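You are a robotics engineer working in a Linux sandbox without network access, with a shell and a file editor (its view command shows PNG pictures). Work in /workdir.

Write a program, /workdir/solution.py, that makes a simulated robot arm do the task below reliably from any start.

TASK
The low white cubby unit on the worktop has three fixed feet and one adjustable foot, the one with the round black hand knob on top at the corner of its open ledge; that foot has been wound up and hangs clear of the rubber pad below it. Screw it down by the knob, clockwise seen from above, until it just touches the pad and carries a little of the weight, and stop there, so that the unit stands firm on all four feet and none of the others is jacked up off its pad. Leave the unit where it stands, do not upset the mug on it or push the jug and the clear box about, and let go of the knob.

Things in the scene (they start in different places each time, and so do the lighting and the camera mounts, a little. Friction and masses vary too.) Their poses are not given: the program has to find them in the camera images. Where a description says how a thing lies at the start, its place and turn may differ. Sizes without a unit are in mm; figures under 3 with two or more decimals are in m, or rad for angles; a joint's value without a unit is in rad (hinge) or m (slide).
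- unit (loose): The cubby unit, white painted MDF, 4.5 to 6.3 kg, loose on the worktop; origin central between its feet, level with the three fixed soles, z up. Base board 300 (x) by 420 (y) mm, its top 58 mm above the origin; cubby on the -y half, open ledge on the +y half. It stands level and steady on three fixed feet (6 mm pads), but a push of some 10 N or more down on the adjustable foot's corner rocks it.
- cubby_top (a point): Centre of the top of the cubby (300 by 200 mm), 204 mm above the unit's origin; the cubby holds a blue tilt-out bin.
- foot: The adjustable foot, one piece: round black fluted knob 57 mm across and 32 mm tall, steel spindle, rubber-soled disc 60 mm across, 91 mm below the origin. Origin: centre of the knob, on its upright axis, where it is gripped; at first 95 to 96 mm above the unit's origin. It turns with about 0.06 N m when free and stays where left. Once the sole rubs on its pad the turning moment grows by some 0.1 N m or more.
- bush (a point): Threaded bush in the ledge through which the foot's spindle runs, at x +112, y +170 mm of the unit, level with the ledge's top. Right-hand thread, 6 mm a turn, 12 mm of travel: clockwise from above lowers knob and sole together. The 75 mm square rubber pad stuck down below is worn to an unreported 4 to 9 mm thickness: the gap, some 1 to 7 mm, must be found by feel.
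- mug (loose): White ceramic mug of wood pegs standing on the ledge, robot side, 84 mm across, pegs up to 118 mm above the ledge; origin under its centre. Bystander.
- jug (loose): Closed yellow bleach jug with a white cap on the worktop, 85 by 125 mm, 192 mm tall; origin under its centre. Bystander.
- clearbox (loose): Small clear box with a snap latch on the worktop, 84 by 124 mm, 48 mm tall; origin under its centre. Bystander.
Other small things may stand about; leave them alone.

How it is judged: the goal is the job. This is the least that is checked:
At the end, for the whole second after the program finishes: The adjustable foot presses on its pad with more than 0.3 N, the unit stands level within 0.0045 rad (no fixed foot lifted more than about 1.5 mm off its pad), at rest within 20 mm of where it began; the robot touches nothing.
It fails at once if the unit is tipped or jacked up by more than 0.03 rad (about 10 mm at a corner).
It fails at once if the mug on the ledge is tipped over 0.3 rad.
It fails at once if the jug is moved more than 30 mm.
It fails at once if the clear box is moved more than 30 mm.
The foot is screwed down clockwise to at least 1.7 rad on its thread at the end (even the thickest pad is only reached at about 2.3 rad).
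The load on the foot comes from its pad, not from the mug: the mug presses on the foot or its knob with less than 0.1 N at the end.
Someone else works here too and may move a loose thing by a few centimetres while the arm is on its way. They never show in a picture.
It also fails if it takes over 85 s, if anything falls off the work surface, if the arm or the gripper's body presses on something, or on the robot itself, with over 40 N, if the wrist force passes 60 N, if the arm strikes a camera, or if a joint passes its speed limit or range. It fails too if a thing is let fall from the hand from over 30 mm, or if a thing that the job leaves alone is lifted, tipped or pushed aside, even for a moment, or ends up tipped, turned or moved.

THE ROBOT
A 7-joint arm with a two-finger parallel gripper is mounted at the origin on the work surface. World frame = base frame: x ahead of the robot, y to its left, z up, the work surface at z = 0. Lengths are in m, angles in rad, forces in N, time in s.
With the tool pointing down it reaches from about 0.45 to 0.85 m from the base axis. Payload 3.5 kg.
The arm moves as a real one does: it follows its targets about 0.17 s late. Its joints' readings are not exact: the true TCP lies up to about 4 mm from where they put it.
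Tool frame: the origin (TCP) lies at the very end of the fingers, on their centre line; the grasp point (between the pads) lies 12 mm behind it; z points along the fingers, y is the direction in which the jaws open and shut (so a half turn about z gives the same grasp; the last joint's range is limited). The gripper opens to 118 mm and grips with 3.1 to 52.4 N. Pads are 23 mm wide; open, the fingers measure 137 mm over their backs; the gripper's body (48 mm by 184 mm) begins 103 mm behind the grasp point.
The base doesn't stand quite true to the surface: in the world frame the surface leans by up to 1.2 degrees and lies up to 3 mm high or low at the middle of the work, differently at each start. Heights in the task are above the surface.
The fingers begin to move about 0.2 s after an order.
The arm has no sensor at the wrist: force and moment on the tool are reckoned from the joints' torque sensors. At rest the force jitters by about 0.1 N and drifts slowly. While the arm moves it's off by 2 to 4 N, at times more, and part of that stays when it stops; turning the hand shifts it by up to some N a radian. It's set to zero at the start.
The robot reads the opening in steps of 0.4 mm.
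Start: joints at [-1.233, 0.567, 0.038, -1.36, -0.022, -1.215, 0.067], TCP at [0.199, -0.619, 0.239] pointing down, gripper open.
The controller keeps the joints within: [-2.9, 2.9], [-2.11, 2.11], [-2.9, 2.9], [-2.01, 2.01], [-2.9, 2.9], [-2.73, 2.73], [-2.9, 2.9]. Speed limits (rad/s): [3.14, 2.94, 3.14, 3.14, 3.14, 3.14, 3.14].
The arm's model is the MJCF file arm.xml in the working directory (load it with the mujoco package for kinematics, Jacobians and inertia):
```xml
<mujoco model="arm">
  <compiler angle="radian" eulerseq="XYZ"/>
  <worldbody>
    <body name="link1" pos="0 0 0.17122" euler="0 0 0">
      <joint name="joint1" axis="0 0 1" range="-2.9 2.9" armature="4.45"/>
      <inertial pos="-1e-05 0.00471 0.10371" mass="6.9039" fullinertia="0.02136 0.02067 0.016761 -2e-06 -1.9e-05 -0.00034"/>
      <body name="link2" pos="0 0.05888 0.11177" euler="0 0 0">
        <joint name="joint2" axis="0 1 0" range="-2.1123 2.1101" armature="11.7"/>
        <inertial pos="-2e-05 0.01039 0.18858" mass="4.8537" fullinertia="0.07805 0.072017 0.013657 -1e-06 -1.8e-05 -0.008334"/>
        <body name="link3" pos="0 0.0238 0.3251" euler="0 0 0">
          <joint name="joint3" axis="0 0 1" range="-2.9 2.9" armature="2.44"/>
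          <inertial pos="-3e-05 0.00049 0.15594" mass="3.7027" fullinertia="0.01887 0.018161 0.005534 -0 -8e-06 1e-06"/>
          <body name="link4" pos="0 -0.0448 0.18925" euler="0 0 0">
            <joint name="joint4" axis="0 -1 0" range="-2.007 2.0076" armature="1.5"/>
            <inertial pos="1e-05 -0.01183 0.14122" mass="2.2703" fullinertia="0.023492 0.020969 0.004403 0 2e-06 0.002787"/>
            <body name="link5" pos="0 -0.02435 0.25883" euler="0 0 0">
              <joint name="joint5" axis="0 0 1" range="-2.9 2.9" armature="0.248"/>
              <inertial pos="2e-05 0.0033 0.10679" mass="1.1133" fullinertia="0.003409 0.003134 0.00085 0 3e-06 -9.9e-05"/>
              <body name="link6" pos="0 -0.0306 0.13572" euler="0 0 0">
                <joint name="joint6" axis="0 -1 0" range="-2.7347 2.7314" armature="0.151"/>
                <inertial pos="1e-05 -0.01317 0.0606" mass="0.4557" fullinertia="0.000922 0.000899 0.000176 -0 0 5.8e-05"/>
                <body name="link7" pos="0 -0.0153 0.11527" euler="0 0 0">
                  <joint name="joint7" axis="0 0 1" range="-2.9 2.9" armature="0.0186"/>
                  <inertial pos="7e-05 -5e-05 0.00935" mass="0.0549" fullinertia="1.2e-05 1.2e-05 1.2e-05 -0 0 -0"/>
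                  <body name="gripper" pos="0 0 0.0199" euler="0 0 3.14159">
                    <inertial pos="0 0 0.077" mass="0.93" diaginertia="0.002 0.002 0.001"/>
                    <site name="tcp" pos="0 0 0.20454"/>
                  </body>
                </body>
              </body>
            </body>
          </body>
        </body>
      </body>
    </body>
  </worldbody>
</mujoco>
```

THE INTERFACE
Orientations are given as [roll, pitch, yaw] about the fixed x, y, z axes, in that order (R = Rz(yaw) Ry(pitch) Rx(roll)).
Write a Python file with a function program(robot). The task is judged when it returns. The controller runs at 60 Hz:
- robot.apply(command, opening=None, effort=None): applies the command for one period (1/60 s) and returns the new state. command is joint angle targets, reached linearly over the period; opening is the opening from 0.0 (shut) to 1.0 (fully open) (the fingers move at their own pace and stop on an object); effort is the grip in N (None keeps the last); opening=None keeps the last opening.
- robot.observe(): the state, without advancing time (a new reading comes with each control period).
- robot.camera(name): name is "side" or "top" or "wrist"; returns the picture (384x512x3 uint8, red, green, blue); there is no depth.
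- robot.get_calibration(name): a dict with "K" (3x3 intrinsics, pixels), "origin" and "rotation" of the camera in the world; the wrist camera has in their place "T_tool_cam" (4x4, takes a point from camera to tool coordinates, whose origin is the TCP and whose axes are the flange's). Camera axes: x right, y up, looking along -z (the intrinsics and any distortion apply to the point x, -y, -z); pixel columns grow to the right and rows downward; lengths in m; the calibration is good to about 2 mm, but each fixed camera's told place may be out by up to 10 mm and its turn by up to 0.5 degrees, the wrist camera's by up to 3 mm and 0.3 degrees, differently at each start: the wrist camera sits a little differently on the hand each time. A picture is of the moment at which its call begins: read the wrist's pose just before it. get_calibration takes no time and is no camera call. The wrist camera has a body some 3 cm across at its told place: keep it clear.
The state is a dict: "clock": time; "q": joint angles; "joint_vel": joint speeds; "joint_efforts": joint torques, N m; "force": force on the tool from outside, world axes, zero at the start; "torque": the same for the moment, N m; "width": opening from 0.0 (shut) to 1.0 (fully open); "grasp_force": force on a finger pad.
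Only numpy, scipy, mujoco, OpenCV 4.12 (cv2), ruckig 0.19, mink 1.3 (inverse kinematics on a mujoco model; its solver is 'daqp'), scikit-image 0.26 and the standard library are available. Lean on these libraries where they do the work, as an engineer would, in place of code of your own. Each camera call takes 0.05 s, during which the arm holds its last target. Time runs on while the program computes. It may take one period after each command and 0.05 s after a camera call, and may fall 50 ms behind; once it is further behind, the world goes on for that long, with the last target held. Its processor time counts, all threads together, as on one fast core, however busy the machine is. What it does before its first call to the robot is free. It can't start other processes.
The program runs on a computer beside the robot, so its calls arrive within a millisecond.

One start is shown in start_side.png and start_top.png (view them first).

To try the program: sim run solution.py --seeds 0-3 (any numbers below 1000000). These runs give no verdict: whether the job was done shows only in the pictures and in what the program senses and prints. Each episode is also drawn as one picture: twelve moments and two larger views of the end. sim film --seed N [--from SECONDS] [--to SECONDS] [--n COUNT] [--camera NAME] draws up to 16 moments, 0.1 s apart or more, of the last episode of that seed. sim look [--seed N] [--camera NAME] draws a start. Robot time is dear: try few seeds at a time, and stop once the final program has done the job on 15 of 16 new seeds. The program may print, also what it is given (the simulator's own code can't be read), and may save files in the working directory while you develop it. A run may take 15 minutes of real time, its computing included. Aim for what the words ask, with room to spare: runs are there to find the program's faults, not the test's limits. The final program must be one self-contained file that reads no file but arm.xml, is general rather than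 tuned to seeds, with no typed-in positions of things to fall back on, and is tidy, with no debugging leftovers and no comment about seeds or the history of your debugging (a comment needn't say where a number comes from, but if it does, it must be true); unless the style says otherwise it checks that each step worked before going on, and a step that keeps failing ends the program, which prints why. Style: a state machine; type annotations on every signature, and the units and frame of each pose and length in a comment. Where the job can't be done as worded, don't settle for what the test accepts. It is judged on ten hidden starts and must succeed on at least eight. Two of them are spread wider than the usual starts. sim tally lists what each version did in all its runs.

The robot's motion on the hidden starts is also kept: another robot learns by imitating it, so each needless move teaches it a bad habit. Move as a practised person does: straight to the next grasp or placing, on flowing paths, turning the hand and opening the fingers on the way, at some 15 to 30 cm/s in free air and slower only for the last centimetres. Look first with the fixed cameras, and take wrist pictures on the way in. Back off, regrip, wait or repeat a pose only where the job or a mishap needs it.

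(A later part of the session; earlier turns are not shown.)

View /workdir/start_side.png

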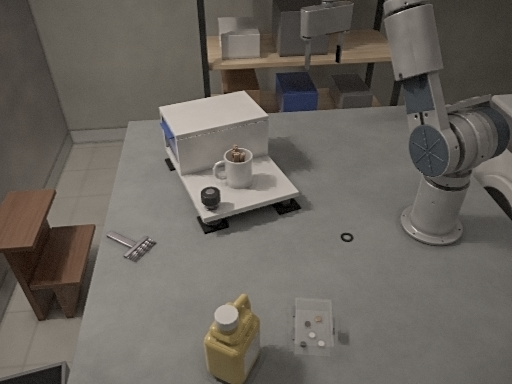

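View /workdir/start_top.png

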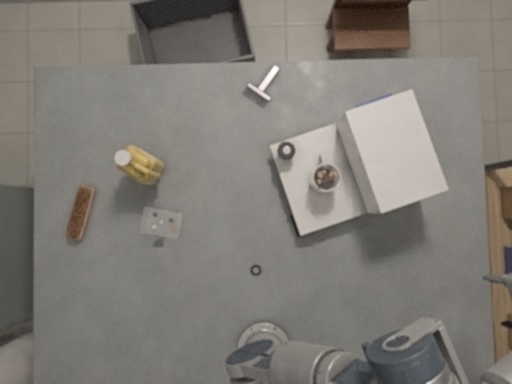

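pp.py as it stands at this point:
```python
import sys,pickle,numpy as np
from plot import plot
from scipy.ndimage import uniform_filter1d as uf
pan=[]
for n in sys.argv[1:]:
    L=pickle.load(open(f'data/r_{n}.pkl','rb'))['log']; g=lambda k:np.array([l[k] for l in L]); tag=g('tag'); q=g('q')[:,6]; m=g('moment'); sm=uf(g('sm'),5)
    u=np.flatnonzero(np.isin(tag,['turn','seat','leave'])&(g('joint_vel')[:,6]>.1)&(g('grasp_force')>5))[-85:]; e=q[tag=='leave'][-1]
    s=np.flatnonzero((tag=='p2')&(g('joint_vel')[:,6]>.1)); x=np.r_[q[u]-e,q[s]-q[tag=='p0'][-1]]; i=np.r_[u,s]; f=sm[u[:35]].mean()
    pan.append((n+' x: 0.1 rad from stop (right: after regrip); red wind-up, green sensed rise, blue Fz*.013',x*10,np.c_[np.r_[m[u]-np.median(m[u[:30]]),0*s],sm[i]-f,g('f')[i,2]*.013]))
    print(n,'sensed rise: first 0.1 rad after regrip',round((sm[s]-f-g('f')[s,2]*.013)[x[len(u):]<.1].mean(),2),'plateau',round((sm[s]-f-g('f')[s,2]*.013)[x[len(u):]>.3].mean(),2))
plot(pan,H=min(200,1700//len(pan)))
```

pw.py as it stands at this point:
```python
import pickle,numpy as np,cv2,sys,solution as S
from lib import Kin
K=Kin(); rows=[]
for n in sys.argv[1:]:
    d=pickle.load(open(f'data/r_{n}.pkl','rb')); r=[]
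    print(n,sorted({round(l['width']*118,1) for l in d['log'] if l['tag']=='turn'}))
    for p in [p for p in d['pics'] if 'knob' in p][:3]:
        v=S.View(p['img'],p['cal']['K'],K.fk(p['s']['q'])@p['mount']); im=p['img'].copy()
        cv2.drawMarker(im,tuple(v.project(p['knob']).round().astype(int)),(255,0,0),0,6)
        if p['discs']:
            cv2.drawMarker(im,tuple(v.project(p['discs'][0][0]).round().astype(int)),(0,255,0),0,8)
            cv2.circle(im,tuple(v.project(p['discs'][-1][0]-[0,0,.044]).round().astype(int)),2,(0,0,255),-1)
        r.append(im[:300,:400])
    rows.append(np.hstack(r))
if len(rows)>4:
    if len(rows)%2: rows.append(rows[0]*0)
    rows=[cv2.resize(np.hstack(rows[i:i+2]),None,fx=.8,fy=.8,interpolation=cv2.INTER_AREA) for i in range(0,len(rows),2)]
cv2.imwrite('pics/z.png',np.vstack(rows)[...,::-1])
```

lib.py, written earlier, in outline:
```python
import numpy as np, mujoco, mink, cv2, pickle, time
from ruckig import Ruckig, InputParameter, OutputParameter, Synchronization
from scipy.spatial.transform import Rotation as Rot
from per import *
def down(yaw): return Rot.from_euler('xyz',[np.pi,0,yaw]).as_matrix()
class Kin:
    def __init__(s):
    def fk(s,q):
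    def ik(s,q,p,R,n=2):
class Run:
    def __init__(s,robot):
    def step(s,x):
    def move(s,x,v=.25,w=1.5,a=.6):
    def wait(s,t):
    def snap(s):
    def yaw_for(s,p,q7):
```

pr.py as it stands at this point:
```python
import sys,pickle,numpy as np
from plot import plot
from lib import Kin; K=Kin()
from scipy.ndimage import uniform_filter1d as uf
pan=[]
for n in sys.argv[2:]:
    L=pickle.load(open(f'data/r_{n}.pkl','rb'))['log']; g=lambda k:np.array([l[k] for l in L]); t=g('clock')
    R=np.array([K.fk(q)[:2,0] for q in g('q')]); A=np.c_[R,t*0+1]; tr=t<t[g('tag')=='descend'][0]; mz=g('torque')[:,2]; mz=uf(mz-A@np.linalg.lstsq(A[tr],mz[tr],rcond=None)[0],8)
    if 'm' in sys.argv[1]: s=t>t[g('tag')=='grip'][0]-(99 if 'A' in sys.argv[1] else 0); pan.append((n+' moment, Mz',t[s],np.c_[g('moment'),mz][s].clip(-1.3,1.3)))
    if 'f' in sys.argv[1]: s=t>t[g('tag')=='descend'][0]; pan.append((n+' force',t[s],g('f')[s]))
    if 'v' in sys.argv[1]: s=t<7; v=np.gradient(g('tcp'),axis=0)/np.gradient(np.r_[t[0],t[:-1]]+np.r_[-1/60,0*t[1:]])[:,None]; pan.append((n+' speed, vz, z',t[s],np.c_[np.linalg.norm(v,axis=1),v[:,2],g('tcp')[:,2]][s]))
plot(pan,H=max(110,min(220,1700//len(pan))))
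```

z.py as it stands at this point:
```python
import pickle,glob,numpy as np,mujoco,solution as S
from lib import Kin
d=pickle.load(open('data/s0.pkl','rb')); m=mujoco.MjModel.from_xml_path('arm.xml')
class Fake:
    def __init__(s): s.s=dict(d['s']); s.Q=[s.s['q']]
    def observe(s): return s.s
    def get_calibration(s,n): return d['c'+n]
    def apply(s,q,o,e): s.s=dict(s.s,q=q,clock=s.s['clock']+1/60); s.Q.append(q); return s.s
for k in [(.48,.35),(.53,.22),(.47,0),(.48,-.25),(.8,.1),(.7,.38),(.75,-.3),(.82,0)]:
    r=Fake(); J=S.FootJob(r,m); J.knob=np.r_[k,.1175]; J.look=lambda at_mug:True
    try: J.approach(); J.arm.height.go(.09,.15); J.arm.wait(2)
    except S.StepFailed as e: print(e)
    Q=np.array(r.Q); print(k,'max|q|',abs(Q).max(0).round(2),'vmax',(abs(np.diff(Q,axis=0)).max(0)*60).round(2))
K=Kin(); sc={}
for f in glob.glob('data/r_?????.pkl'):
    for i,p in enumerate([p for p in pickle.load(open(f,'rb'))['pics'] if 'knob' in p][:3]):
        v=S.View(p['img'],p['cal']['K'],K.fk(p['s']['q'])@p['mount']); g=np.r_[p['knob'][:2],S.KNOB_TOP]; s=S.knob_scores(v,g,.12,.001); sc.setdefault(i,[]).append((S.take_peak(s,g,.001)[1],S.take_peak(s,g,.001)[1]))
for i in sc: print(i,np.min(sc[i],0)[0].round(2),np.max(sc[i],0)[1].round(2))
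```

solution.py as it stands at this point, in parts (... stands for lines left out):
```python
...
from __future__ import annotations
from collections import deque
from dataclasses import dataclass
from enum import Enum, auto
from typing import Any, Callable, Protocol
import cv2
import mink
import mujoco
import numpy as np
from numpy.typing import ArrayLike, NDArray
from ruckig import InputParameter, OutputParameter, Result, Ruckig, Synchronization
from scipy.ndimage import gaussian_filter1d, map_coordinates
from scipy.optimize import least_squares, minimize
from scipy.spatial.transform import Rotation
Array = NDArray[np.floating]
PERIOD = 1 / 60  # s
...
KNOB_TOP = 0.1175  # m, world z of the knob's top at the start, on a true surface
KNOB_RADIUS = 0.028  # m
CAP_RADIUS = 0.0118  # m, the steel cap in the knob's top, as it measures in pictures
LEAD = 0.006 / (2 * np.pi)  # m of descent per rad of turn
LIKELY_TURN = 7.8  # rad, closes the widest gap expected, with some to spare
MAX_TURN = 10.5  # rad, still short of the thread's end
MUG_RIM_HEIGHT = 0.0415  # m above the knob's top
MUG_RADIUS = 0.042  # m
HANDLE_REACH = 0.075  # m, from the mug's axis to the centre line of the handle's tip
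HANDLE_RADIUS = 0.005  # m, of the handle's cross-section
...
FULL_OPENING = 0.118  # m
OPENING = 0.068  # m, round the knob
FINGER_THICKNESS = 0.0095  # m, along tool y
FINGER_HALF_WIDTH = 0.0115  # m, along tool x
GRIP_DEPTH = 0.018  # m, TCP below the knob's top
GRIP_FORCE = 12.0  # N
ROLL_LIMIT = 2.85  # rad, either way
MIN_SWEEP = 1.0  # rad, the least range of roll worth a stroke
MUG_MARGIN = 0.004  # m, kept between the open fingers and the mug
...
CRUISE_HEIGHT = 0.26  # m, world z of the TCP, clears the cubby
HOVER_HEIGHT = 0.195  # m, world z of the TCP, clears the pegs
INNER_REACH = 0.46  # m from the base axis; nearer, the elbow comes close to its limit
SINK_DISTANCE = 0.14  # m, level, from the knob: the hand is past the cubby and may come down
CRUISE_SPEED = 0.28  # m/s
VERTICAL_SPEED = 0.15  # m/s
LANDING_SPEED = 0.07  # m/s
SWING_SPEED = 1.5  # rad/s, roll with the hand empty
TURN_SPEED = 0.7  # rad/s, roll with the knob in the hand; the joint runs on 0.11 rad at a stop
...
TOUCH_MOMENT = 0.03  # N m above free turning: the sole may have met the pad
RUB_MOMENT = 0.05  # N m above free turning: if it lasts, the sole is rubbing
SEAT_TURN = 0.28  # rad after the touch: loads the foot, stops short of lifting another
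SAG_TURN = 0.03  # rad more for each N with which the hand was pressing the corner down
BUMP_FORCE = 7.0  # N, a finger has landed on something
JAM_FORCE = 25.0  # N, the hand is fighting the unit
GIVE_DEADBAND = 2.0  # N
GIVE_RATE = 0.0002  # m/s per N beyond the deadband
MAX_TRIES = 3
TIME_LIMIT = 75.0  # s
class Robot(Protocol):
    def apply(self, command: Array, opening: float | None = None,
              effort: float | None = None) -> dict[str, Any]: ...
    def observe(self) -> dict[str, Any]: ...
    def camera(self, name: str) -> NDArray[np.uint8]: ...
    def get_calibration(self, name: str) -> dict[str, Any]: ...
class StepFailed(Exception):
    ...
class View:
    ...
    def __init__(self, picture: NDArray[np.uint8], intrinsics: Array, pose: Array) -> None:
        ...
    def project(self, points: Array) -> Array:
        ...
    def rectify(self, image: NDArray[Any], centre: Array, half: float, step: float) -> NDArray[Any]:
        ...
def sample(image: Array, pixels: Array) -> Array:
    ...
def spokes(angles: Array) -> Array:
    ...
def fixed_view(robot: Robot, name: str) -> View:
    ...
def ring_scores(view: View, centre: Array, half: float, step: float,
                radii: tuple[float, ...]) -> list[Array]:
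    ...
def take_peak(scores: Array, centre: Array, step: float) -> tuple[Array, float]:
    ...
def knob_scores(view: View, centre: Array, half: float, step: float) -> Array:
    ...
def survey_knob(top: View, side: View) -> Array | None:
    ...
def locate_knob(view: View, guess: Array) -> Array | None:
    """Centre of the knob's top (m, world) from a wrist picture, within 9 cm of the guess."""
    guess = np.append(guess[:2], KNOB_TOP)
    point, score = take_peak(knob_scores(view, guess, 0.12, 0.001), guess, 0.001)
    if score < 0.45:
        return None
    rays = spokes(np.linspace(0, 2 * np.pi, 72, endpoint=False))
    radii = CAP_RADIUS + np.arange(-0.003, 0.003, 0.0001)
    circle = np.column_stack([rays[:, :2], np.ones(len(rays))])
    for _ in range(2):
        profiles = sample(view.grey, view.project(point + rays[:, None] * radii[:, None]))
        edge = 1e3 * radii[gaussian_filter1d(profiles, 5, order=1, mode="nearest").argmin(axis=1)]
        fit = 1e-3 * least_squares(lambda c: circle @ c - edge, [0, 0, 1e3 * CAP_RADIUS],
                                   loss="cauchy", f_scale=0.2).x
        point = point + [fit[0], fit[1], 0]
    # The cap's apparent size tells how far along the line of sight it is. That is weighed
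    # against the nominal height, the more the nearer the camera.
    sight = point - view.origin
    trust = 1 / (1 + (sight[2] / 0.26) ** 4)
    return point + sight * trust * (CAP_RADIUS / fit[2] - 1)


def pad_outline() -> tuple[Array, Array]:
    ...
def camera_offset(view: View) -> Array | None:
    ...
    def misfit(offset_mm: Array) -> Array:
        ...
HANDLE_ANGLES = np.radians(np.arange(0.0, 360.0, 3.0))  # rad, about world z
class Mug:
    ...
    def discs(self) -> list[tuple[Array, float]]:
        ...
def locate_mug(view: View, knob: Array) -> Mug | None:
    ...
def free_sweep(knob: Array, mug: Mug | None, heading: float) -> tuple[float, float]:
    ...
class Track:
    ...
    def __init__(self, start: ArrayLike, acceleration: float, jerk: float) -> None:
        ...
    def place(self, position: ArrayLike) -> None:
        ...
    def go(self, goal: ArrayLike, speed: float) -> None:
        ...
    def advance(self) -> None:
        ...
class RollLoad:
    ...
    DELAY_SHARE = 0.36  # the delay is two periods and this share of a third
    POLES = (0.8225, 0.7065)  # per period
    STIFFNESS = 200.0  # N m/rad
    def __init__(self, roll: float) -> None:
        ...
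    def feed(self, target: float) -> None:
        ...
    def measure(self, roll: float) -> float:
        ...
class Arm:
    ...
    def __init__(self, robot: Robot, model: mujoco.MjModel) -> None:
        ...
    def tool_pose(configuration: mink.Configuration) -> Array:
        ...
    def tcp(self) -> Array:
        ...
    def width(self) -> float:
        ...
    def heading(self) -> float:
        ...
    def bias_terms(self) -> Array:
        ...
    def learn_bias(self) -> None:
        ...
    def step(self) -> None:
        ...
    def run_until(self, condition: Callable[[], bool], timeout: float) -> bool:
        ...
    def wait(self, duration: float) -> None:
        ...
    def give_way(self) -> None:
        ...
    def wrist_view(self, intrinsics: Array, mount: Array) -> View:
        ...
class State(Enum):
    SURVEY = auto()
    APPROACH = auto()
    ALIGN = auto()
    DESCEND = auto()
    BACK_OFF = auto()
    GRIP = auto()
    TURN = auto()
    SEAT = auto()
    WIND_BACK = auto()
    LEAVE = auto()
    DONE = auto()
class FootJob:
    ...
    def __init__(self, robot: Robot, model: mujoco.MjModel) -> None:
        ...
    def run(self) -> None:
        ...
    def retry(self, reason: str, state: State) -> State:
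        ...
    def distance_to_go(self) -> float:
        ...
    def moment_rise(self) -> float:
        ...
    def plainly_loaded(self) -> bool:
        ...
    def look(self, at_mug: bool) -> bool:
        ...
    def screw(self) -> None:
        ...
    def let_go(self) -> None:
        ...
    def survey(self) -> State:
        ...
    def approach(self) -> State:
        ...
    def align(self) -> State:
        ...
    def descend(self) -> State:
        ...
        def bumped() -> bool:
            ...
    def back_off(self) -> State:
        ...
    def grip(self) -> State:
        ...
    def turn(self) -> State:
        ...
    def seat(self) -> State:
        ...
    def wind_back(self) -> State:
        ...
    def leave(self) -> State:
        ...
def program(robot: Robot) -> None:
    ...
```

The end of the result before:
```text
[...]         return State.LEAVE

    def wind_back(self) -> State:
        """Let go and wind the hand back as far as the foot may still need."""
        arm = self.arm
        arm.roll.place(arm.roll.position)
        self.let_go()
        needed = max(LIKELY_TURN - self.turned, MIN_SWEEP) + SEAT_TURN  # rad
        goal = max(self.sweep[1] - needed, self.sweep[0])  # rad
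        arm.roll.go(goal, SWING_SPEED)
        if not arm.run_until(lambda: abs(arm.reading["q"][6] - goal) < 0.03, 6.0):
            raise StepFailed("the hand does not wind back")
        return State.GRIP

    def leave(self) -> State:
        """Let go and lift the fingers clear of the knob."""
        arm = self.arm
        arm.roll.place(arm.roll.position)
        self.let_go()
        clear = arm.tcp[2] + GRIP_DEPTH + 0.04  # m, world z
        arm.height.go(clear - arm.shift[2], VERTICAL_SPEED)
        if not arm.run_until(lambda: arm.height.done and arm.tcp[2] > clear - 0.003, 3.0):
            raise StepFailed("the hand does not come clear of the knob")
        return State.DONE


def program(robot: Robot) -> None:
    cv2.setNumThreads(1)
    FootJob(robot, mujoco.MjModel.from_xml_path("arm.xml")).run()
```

```bash
cd /workdir; sed -i 's|return point + sight \* trust \* (CAP_RADIUS / fit\[2\] - 1)|return point + sight * trust * np.clip(CAP_RADIUS / fit[2] - 1, -0.05, 0.05)|' solution.py; grep -n "sight \* trust" solution.py
echo '{"probe":1}' > opt.json; sim run dev.py --seeds 200-207 | tee out.txt | grep -v -e drawn -e printed -e offset; N=$(grep ' log ' out.txt | awk '{print $2}'); python pp.py $N; python pw.py $N >/dev/null
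```

View /workdir/pics/p.png

View /workdir/pics/z.png

```text
208:    return point + sight * trust * np.clip(CAP_RADIUS / fit[2] - 1, -0.05, 0.05)
seed 200: ran (18.53 s)
  peaks (forces smoothed over 0.04 s; joint_speed as a share of its limit): {'wrist_N': 14.29, 'joint_speed': 0.48}
    look True [624.3 182.1 121.2] z 0.261 mug None 0.025s
    look True [622.9 181.5 122.3] z 0.229 mug 139 0.034s
    look True [623.5 180.7 120.8] z 0.181 mug 139 0.042s
    The foot bears on its pad after 4.94 rad: the moment is up by 0.15 N m.
    survey@0.0 approach@0.0 align@3.4 descend@3.8 grip@5.2 turn@5.5 seat@12.2 leave@12.7 end 13.8
    backstop stat 0.06 thr 0.29 Fmax [ 6.5 13.6  3.4] Fz+ 2.9 Fend [-1.1  3.5  0.6]
    log 1ba16
seed 201: ran (14.27 s)
  peaks (forces smoothed over 0.04 s; joint_speed as a share of its limit): {'wrist_N': 5.39, 'joint_speed': 0.48}
    look True [614.6  32.8 118.7] z 0.262 mug None 0.022s
    look True [613.6  33.5 118.3] z 0.239 mug 93 0.030s
    look True [613.1  33.9 118. ] z 0.177 mug 93 0.030s
    The foot bears on its pad after 2.33 rad: the moment is up by 0.21 N m.
    survey@0.0 approach@0.0 align@2.9 descend@3.2 grip@4.6 turn@4.9 seat@8.0 leave@8.4 end 9.5
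    backstop stat 0.01 thr 0.21 Fmax [1.3 3.4 3.7] Fz+ 2.5 Fend [-0.2 -0.5  2. ]
    log 54b0a
seed 202: ran (14.87 s)
  peaks (forces smoothed over 0.04 s; joint_speed as a share of its limit): {'wrist_N': 8.69, 'joint_speed': 0.48}
    look True [641.4  71.1 119.2] z 0.262 mug None 0.021s
    look True [641.3  71.8 118.2] z 0.236 mug 118 0.030s
    look True [641.1  72.1 117.9] z 0.176 mug 118 0.028s
    The foot bears on its pad after 2.65 rad: the moment is up by 0.18 N m.
    survey@0.0 approach@0.0 align@3.1 descend@3.4 grip@4.8 turn@5.1 seat@8.6 leave@9.0 end 10.1
    backstop stat 0.11 thr 0.22 Fmax [2.2 4.5 3.8] Fz+ 3.1 Fend [ 0.5 -2.9 -0.5]
    log 928fb
seed 203: ran (14.8 s)
  peaks (forces smoothed over 0.04 s; joint_speed as a share of its limit): {'wrist_N': 4.17, 'joint_speed': 0.48}
    look True [665.7 -22.6 121.1] z 0.26 mug None 0.026s
    look True [664.9 -22.5 121. ] z 0.236 mug None 0.029s
    look True [663.9 -22.9 121.4] z 0.179 mug None 0.030s
    The foot bears on its pad after 2.80 rad: the moment is up by 0.13 N m.
    survey@0.0 approach@0.0 align@2.8 descend@3.2 grip@4.5 turn@4.8 seat@8.5 leave@8.9 end 10.0
    backstop stat -0.02 thr 0.23 Fmax [1.3 2.8 3.3] Fz+ 1.7 Fend [-0.7 -1.9  1.4]
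    log c0405
seed 204: ran (18.67 s)
  peaks (forces smoothed over 0.04 s; joint_speed as a share of its limit): {'wrist_N': 10.41, 'joint_speed': 0.48}
    look True [668.4 162.2 119. ] z 0.263 mug None 0.019s
    look True [667.3 161.8 119.5] z 0.234 mug 44 0.029s
    look True [666.3 161.7 120.8] z 0.178 mug 43 0.028s
    Trying again: the mug is in the fingers' way.
    look True [665.1 161.  121.5] z 0.195 mug 74 0.030s
    look True [665.1 161.4 122.2] z 0.181 mug 74 0.033s
    The foot bears on its pad after 3.19 rad: the moment is up by 0.16 N m.
    survey@0.0 approach@0.0 align@3.4 descend@3.8 back_off@4.2 align@6.4 descend@6.4 grip@7.8 turn@8.1 seat@12.4 leave@12.8 end 13.9
    backstop stat 0.01 thr 0.22 Fmax [2.3 2.5 3.8] Fz+ 1.6 Fend [-0.1  0.7 -0.2]
    log dc6b9
seed 205: ran (13.92 s)
  peaks (forces smoothed over 0.04 s; joint_speed as a share of its limit): {'wrist_N': 21.72, 'joint_speed': 0.48}
    look True [718.1  21.4 118.9] z 0.262 mug None 0.022s
    look True [716.6  21.7 118.9] z 0.235 mug None 0.031s
    look True [715.9  21.5 119.3] z 0.178 mug None 0.026s
    The foot bears on its pad after 1.98 rad: the moment is up by 0.22 N m.
    survey@0.0 approach@0.0 align@3.1 descend@3.4 grip@4.8 turn@5.1 seat@7.6 leave@8.1 end 9.1
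    backstop stat -0.07 thr 0.28 Fmax [5.1 7.9 4.3] Fz+ 4.3 Fend [-5.1 -5.5  4.3]
    log 82ff3
seed 206: ran (14.13 s)
  peaks (forces smoothed over 0.04 s; joint_speed as a share of its limit): {'wrist_N': 6.3, 'joint_speed': 0.48}
    look True [ 644.5 -116.6  121.8] z 0.263 mug None 0.026s
    look True [ 645.6 -116.   120. ] z 0.236 mug None 0.028s
    look True [ 645.2 -117.   117.8] z 0.178 mug None 0.028s
    The foot bears on its pad after 2.52 rad: the moment is up by 0.16 N m.
    survey@0.0 approach@0.0 align@2.5 descend@2.9 grip@4.2 turn@4.5 seat@7.8 leave@8.3 end 9.3
    backstop stat 0.09 thr 0.34 Fmax [2.2 4.  3.1] Fz+ 2.4 Fend [-0.8 -3.5 -1.5]
    log ab3ca
seed 207: ran (14.28 s)
  peaks (forces smoothed over 0.04 s; joint_speed as a share of its limit): {'wrist_N': 4.18, 'joint_speed': 0.48}
    look True [602.3 167.6 120. ] z 0.261 mug None 0.019s
    look True [601.5 168.4 119.7] z 0.229 mug 61 0.029s
    look True [600.9 168.8 120.3] z 0.178 mug 61 0.028s
    The foot bears on its pad after 2.06 rad: the moment is up by 0.17 N m.
    survey@0.0 approach@0.0 align@3.3 descend@3.7 grip@5.0 turn@5.3 seat@8.0 leave@8.4 end 9.5
    backstop stat -0.01 thr 0.22 Fmax [1.5 2.5 3.4] Fz+ 2.3 Fend [0.  1.5 0.8]
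    log 8e3b3
8 run
1ba16 sensed rise: first 0.1 rad after regrip 0.11 plateau 0.26
54b0a sensed rise: first 0.1 rad after regrip 0.24 plateau 0.28
928fb sensed rise: first 0.1 rad after regrip 0.23 plateau 0.26
c0405 sensed rise: first 0.1 rad after regrip 0.17 plateau 0.28
dc6b9 sensed rise: first 0.1 rad after regrip 0.19 plateau 0.24
82ff3 sensed rise: first 0.1 rad after regrip 0.08 plateau 0.26
ab3ca sensed rise: first 0.1 rad after regrip 0.38 plateau 0.42
8e3b3 sensed rise: first 0.1 rad after regrip 0.08 plateau 0.18
```

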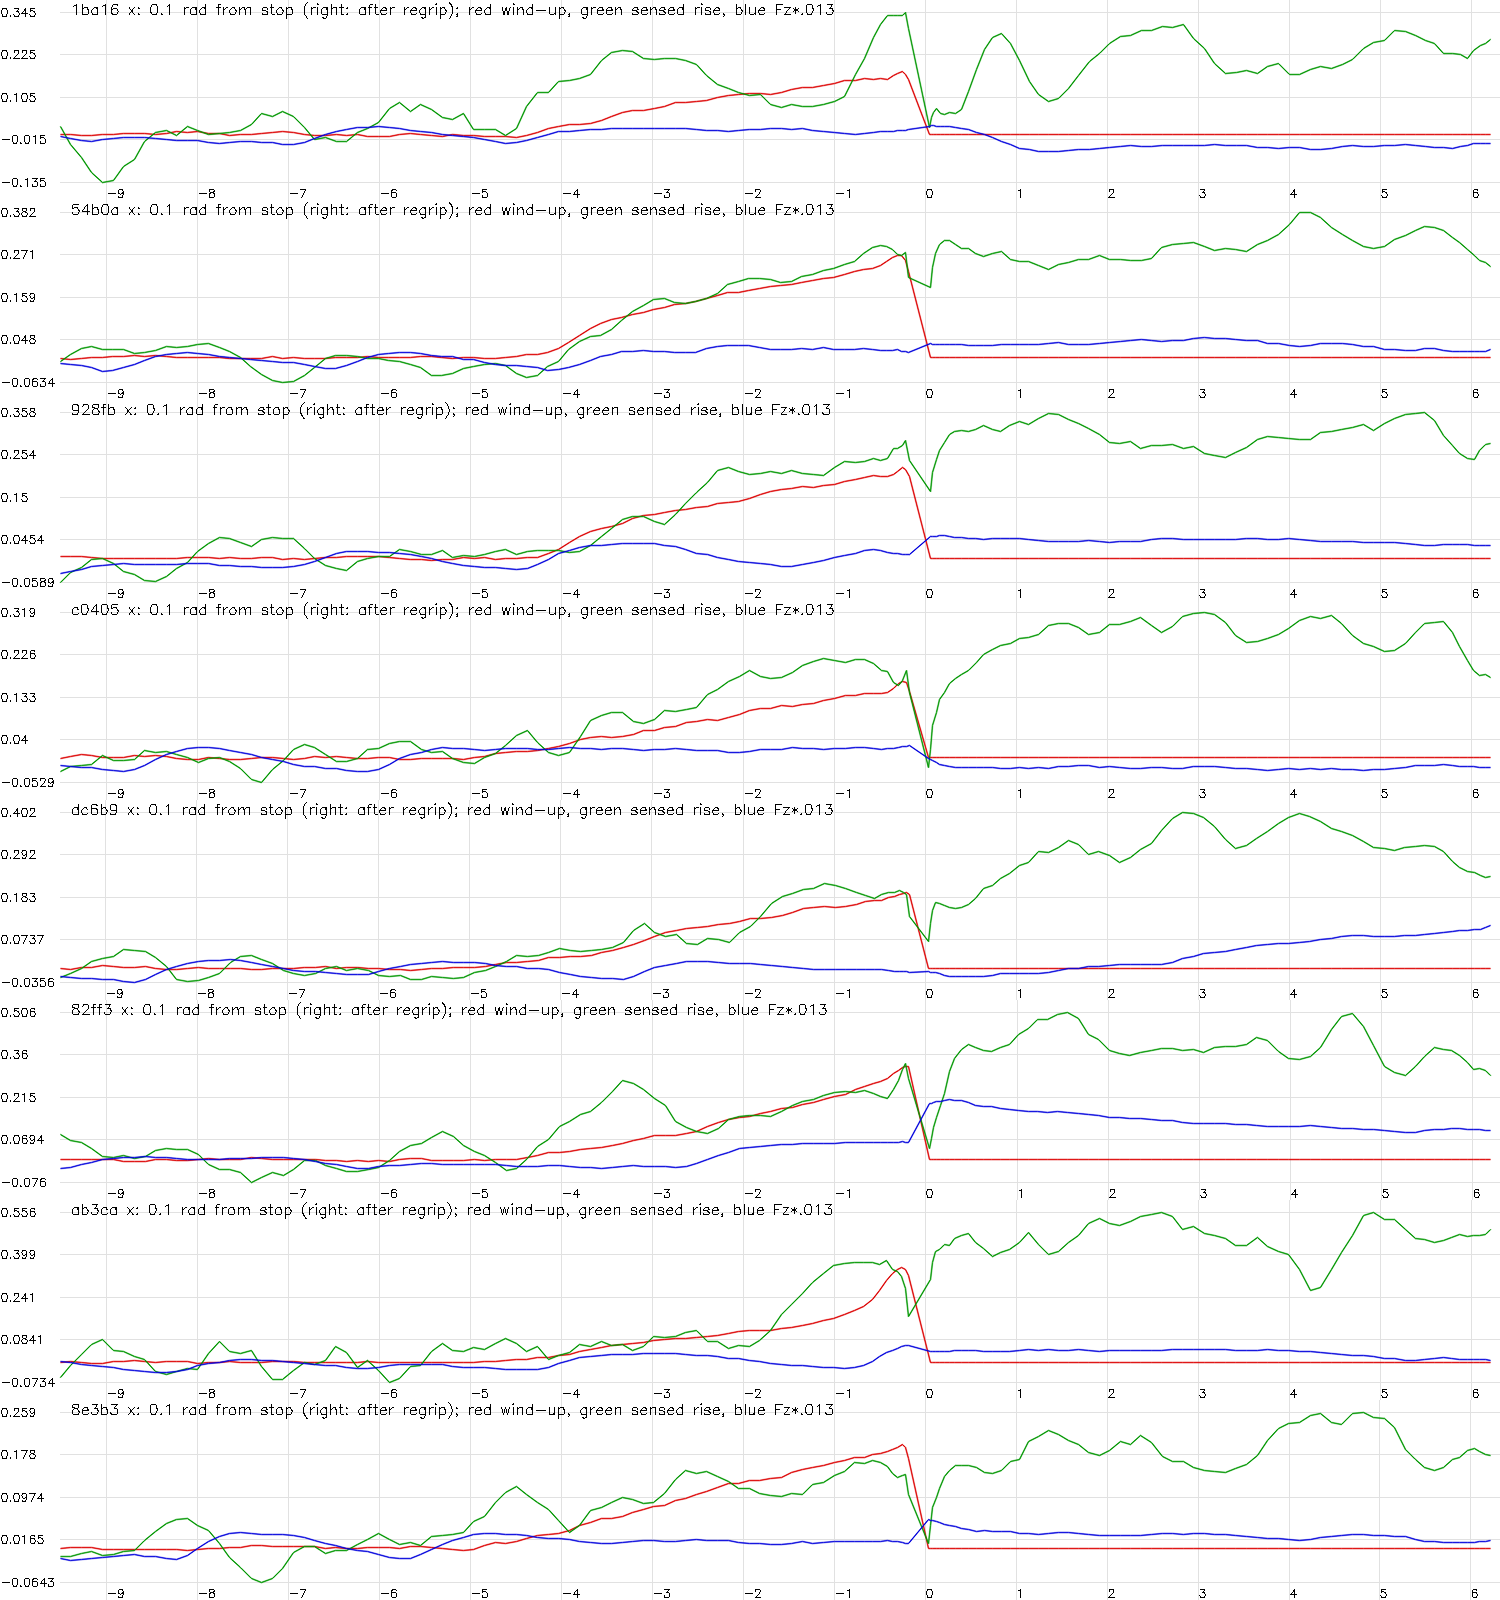

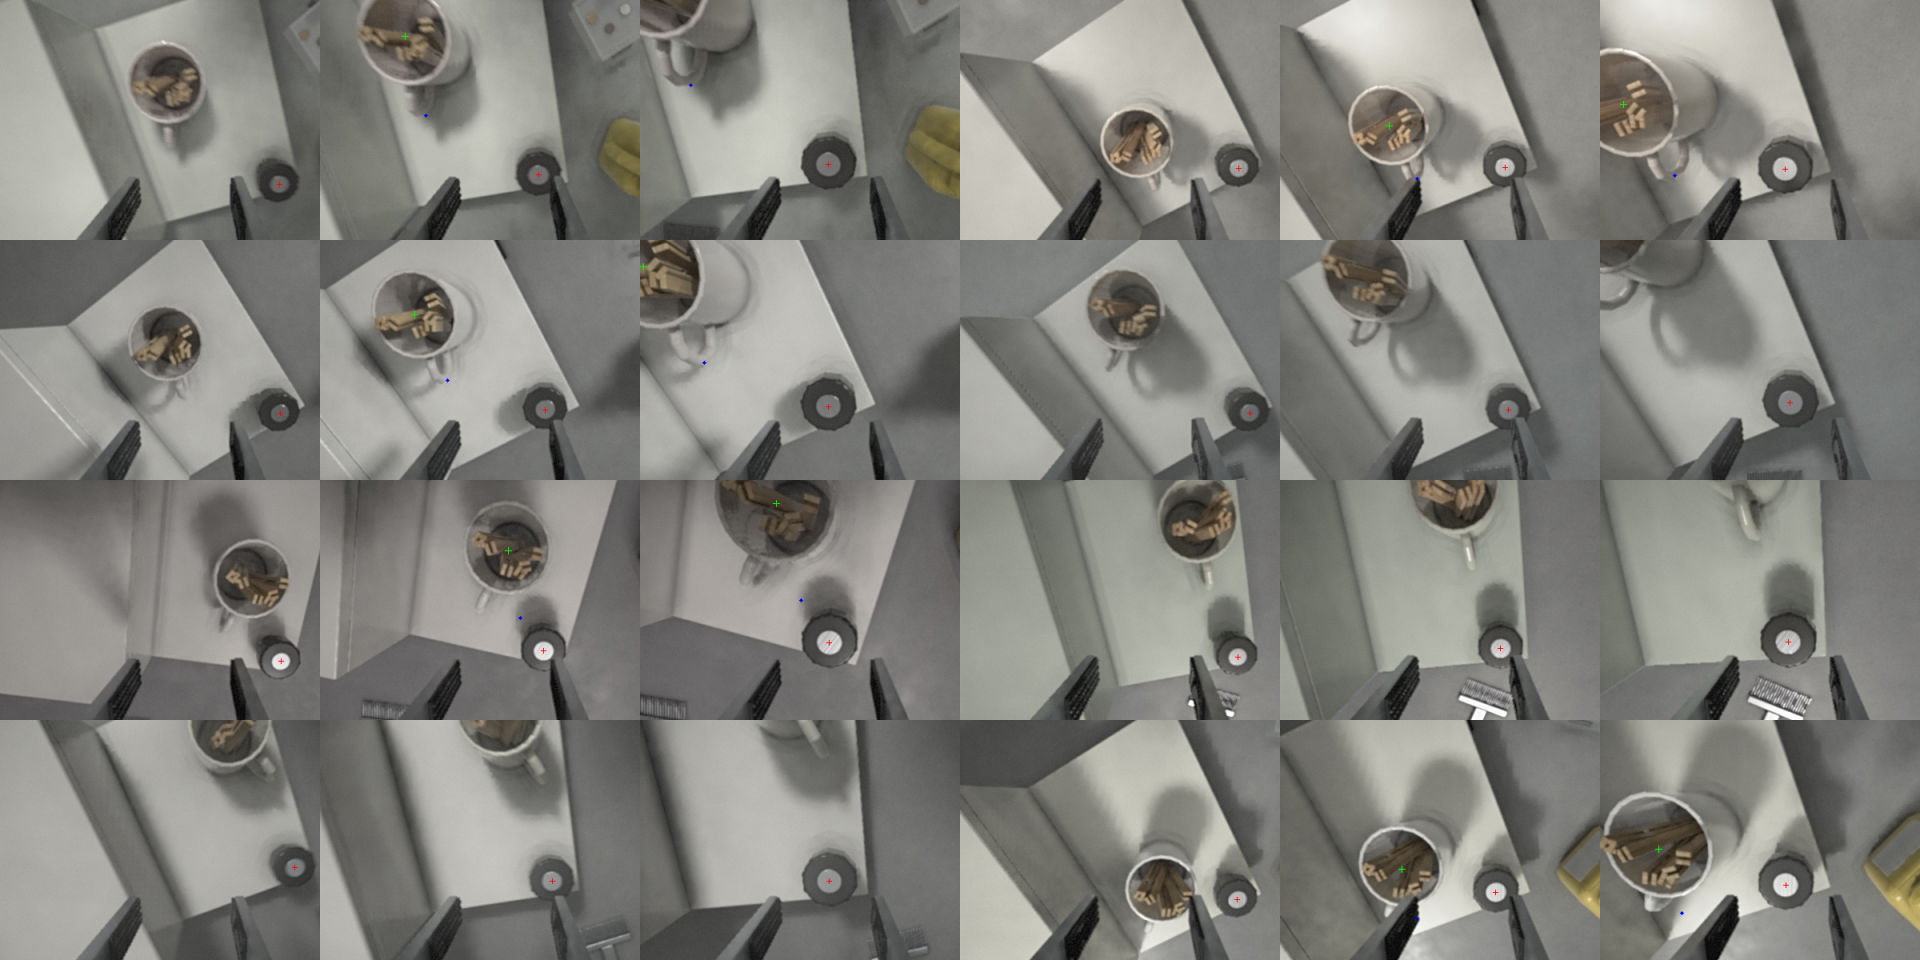

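```bash
cd /workdir; grep offset out.txt; cat > hz.py <<'E'
import pickle,glob,numpy as np,cv2,solution as S
from lib import Kin
K=Kin(); data=[]
for f in sorted(glob.glob('data/r_?????.pkl')):
    vs=[]
    for p in [p for p in pickle.load(open(f,'rb'))['pics'] if 'knob' in p][1:3]:
        v=S.View(p['img'],p['cal']['K'],K.fk(p['s']['q'])@p['mount']); m=S.locate_mug(v,p['knob'])
        if m: vs.append((v,m.rim,p['knob']))
    if vs: data.append((f[7:12],vs))
def votes(view,rim,knob,R=.075,zc=.044,b=.031,tube=.005,mode=0,soft=.08,a0=0,a1=1.35):
    arc=np.linspace(a0,a1,16)[:,None]; line=rim+S.spokes(S.HANDLE_ANGLES)[:,None]*(.042+(R-.042)*np.cos(arc))-(zc-b*np.sin(arc))*[0,0,1]
    sight=line-view.origin; ac=np.cross(np.gradient(line,axis=1),sight); ac/=np.linalg.norm(ac,axis=-1,keepdims=True)
    g=view.log_grey
    if mode>=1:
        if not hasattr(view,'hp'): view.hp=g-cv2.GaussianBlur(g,(0,0),2.5)
        g=view.hp
    lo,li,ri,ro=(S.sample(g,view.project(line+ac*o)) for o in np.add.outer([-tube,tube],[-.001,.001]).ravel())
    e=np.tanh(np.sqrt(np.abs((lo-li)*(ro-ri)))/soft)
    lev=lambda c:np.linalg.norm(view.origin+sight*(c[2]-view.origin[2])/sight[...,2:]-c,axis=-1)
    vis=lev(rim)>.047
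    if mode>=2: vis&=lev(knob)>.037
    return (e*vis).mean(1),line
if __name__=='__main__':
    kw=dict(mode=2,soft=.04); out=[]
    for n,vs in data:
        V=sum(votes(*x,**kw)[0] for x in vs); i=V.argmax(); v=vs[-1][0]; im=v.picture.copy(); line=votes(*vs[-1],**kw)[1][i]
        for q in v.project(line): cv2.circle(im,tuple(q.round().astype(int)),0,(0,0,255),-1)
        far=np.abs((np.arange(120)-i+60)%120-60)>6
        c=v.project(line[6]).astype(int)+80; im=cv2.copyMakeBorder(im,80,80,80,80,0)[c[1]-55:c[1]+55,c[0]-55:c[0]+55]; im=cv2.resize(im,(330,330),interpolation=cv2.INTER_CUBIC)
        cv2.putText(im,f'{n} {i*3} {V[i]:.2f}/{V[far].max():.2f}',(0,16),0,.6,(255,0,0),2); out.append(im)
    while len(out)%5: out.append(out[0]*0)
    cv2.imwrite('pics/z.png',np.vstack([np.hstack(out[i:i+5]) for i in range(0,len(out),5)])[...,::-1])
E
python hz.py; python pr.py f 1ba16 82ff3
```

View /workdir/pics/z.png

View /workdir/pics/p.png

```text
    offset [-1.2  1.   1.3] sweep [-2.85  2.85] free 0.252 shift [-1.8  4.1 -0. ]
    offset [-0.3  1.   0.8] sweep [-2.85  2.85] free 0.367 shift [ 0.  -0.2 -0. ]
    offset [1.8 1.7 0.7] sweep [-2.85  2.85] free 0.349 shift [-0.  -0.9  0. ]
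    offset [ 0.1  0.1 -0.8] sweep [-2.85  2.85] free 0.349 shift [ 0.  -0.  -0.1]
    offset [0.2 1.1 0.6] sweep [-2.85  2.85] free -0.006 shift [ 0.   0.  -0.1]
    offset [-2.7  1.9  2.9] sweep [-2.85  2.85] free 0.26 shift [-0.1 -2.   0. ]
    offset [-1.8  0.5  1.2] sweep [-2.85  2.85] free 0.35 shift [-0.  -0.6 -0.1]
    offset [-2.9  2.2  1.8] sweep [-2.85  2.85] free 0.252 shift [ 0.  0. -0.]
Traceback (most recent call last):
  File "/workdir/hz.py", line 29, in <module>
    c=v.project(line[6]).astype(int)+80; im=cv2.copyMakeBorder(im,80,80,80,80,0)[c[1]-55:c[1]+55,c[0]-55:c[0]+55]; im=cv2.resize(im,(330,330),interpolation=cv2.INTER_CUBIC)
                                                                                                                      ~~~~~~~~~~^^^^^^^^^^^^^^^^^^^^^^^^^^^^^^^^^^^^^^^^^^^^
cv2.error: OpenCV(4.12.0) /io/opencv/modules/imgproc/src/resize.cpp:4208: error: (-215:Assertion failed) !ssize.empty() in function 'resize'
```

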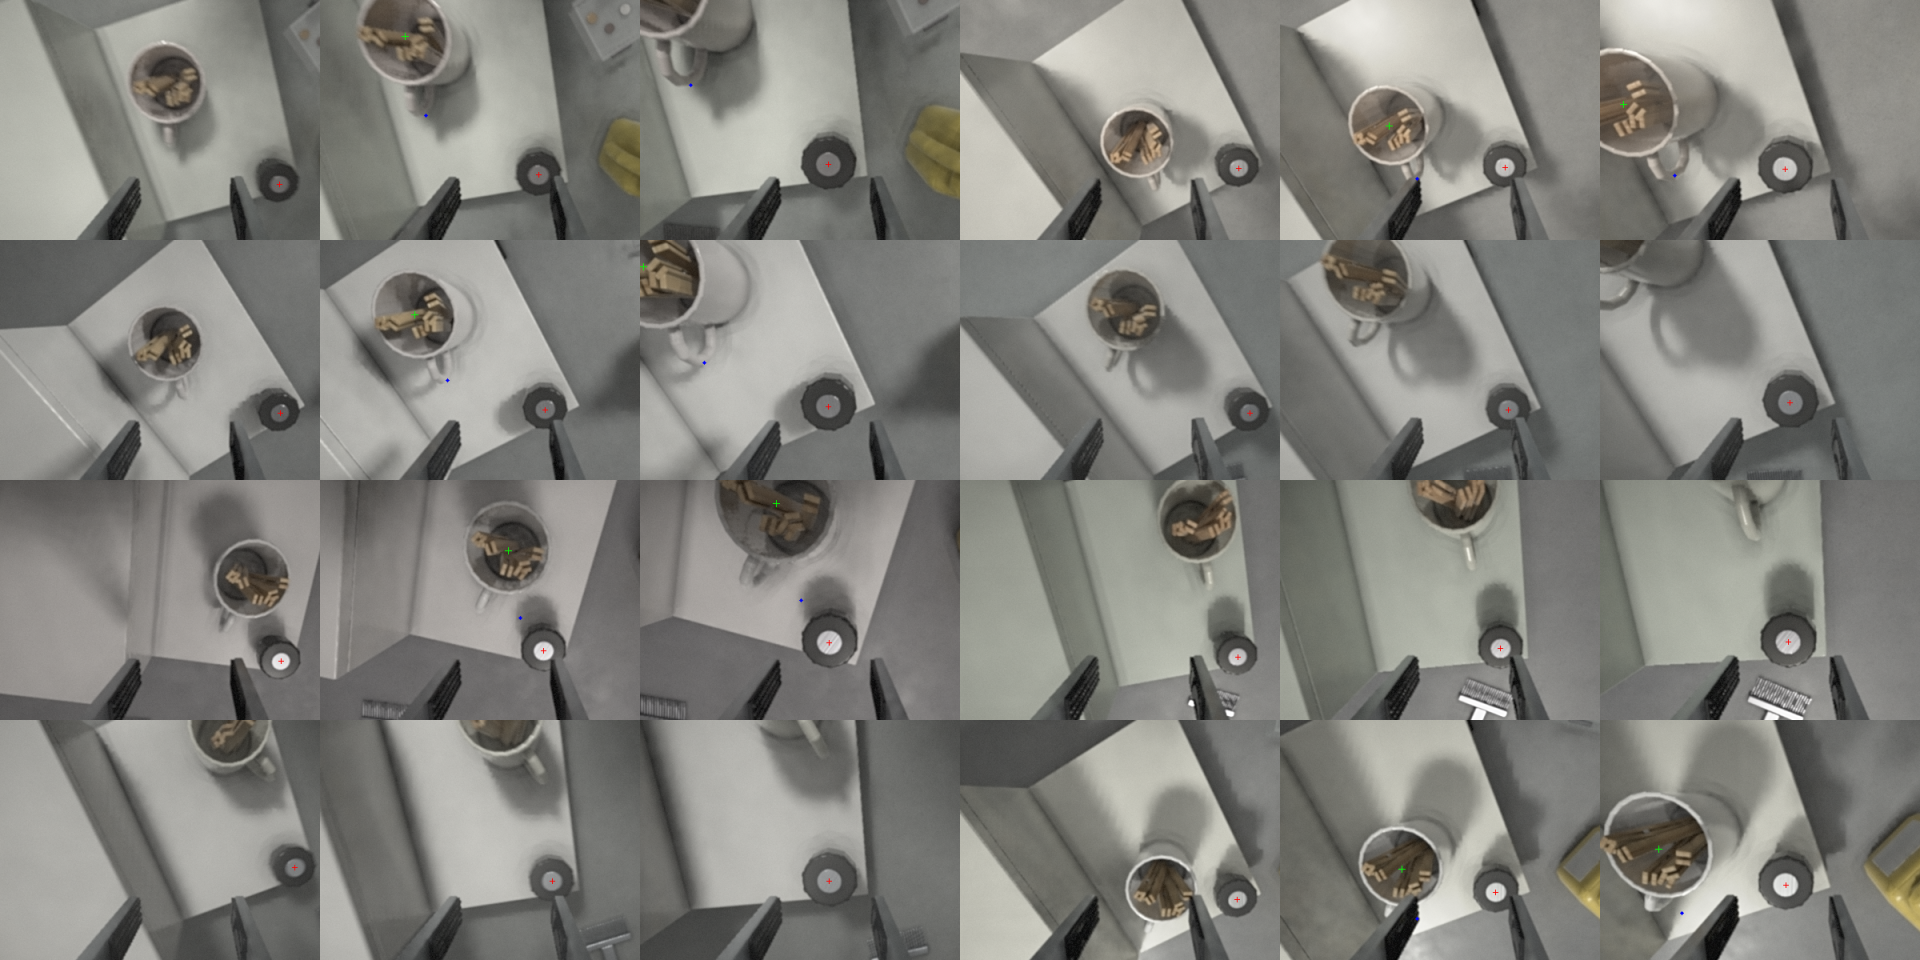

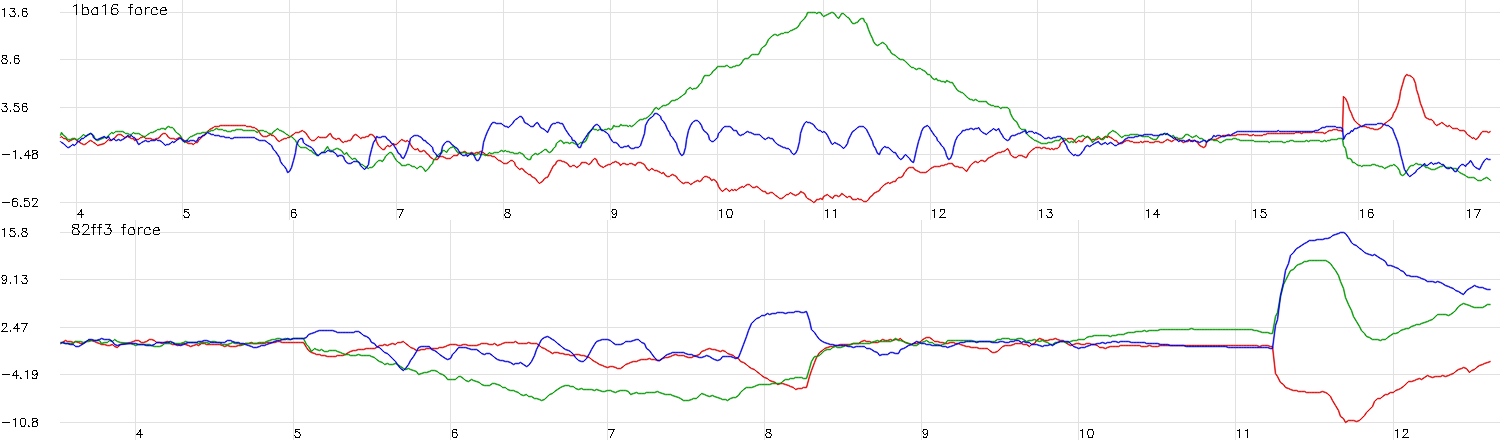

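```bash
cd /workdir; sed -i 's/c=v.project(line\[6\]).astype(int)+80/c=v.project(line[6]).astype(int).clip(0,[511,383])+80/' hz.py; python hz.py
```

View /workdir/pics/z.png

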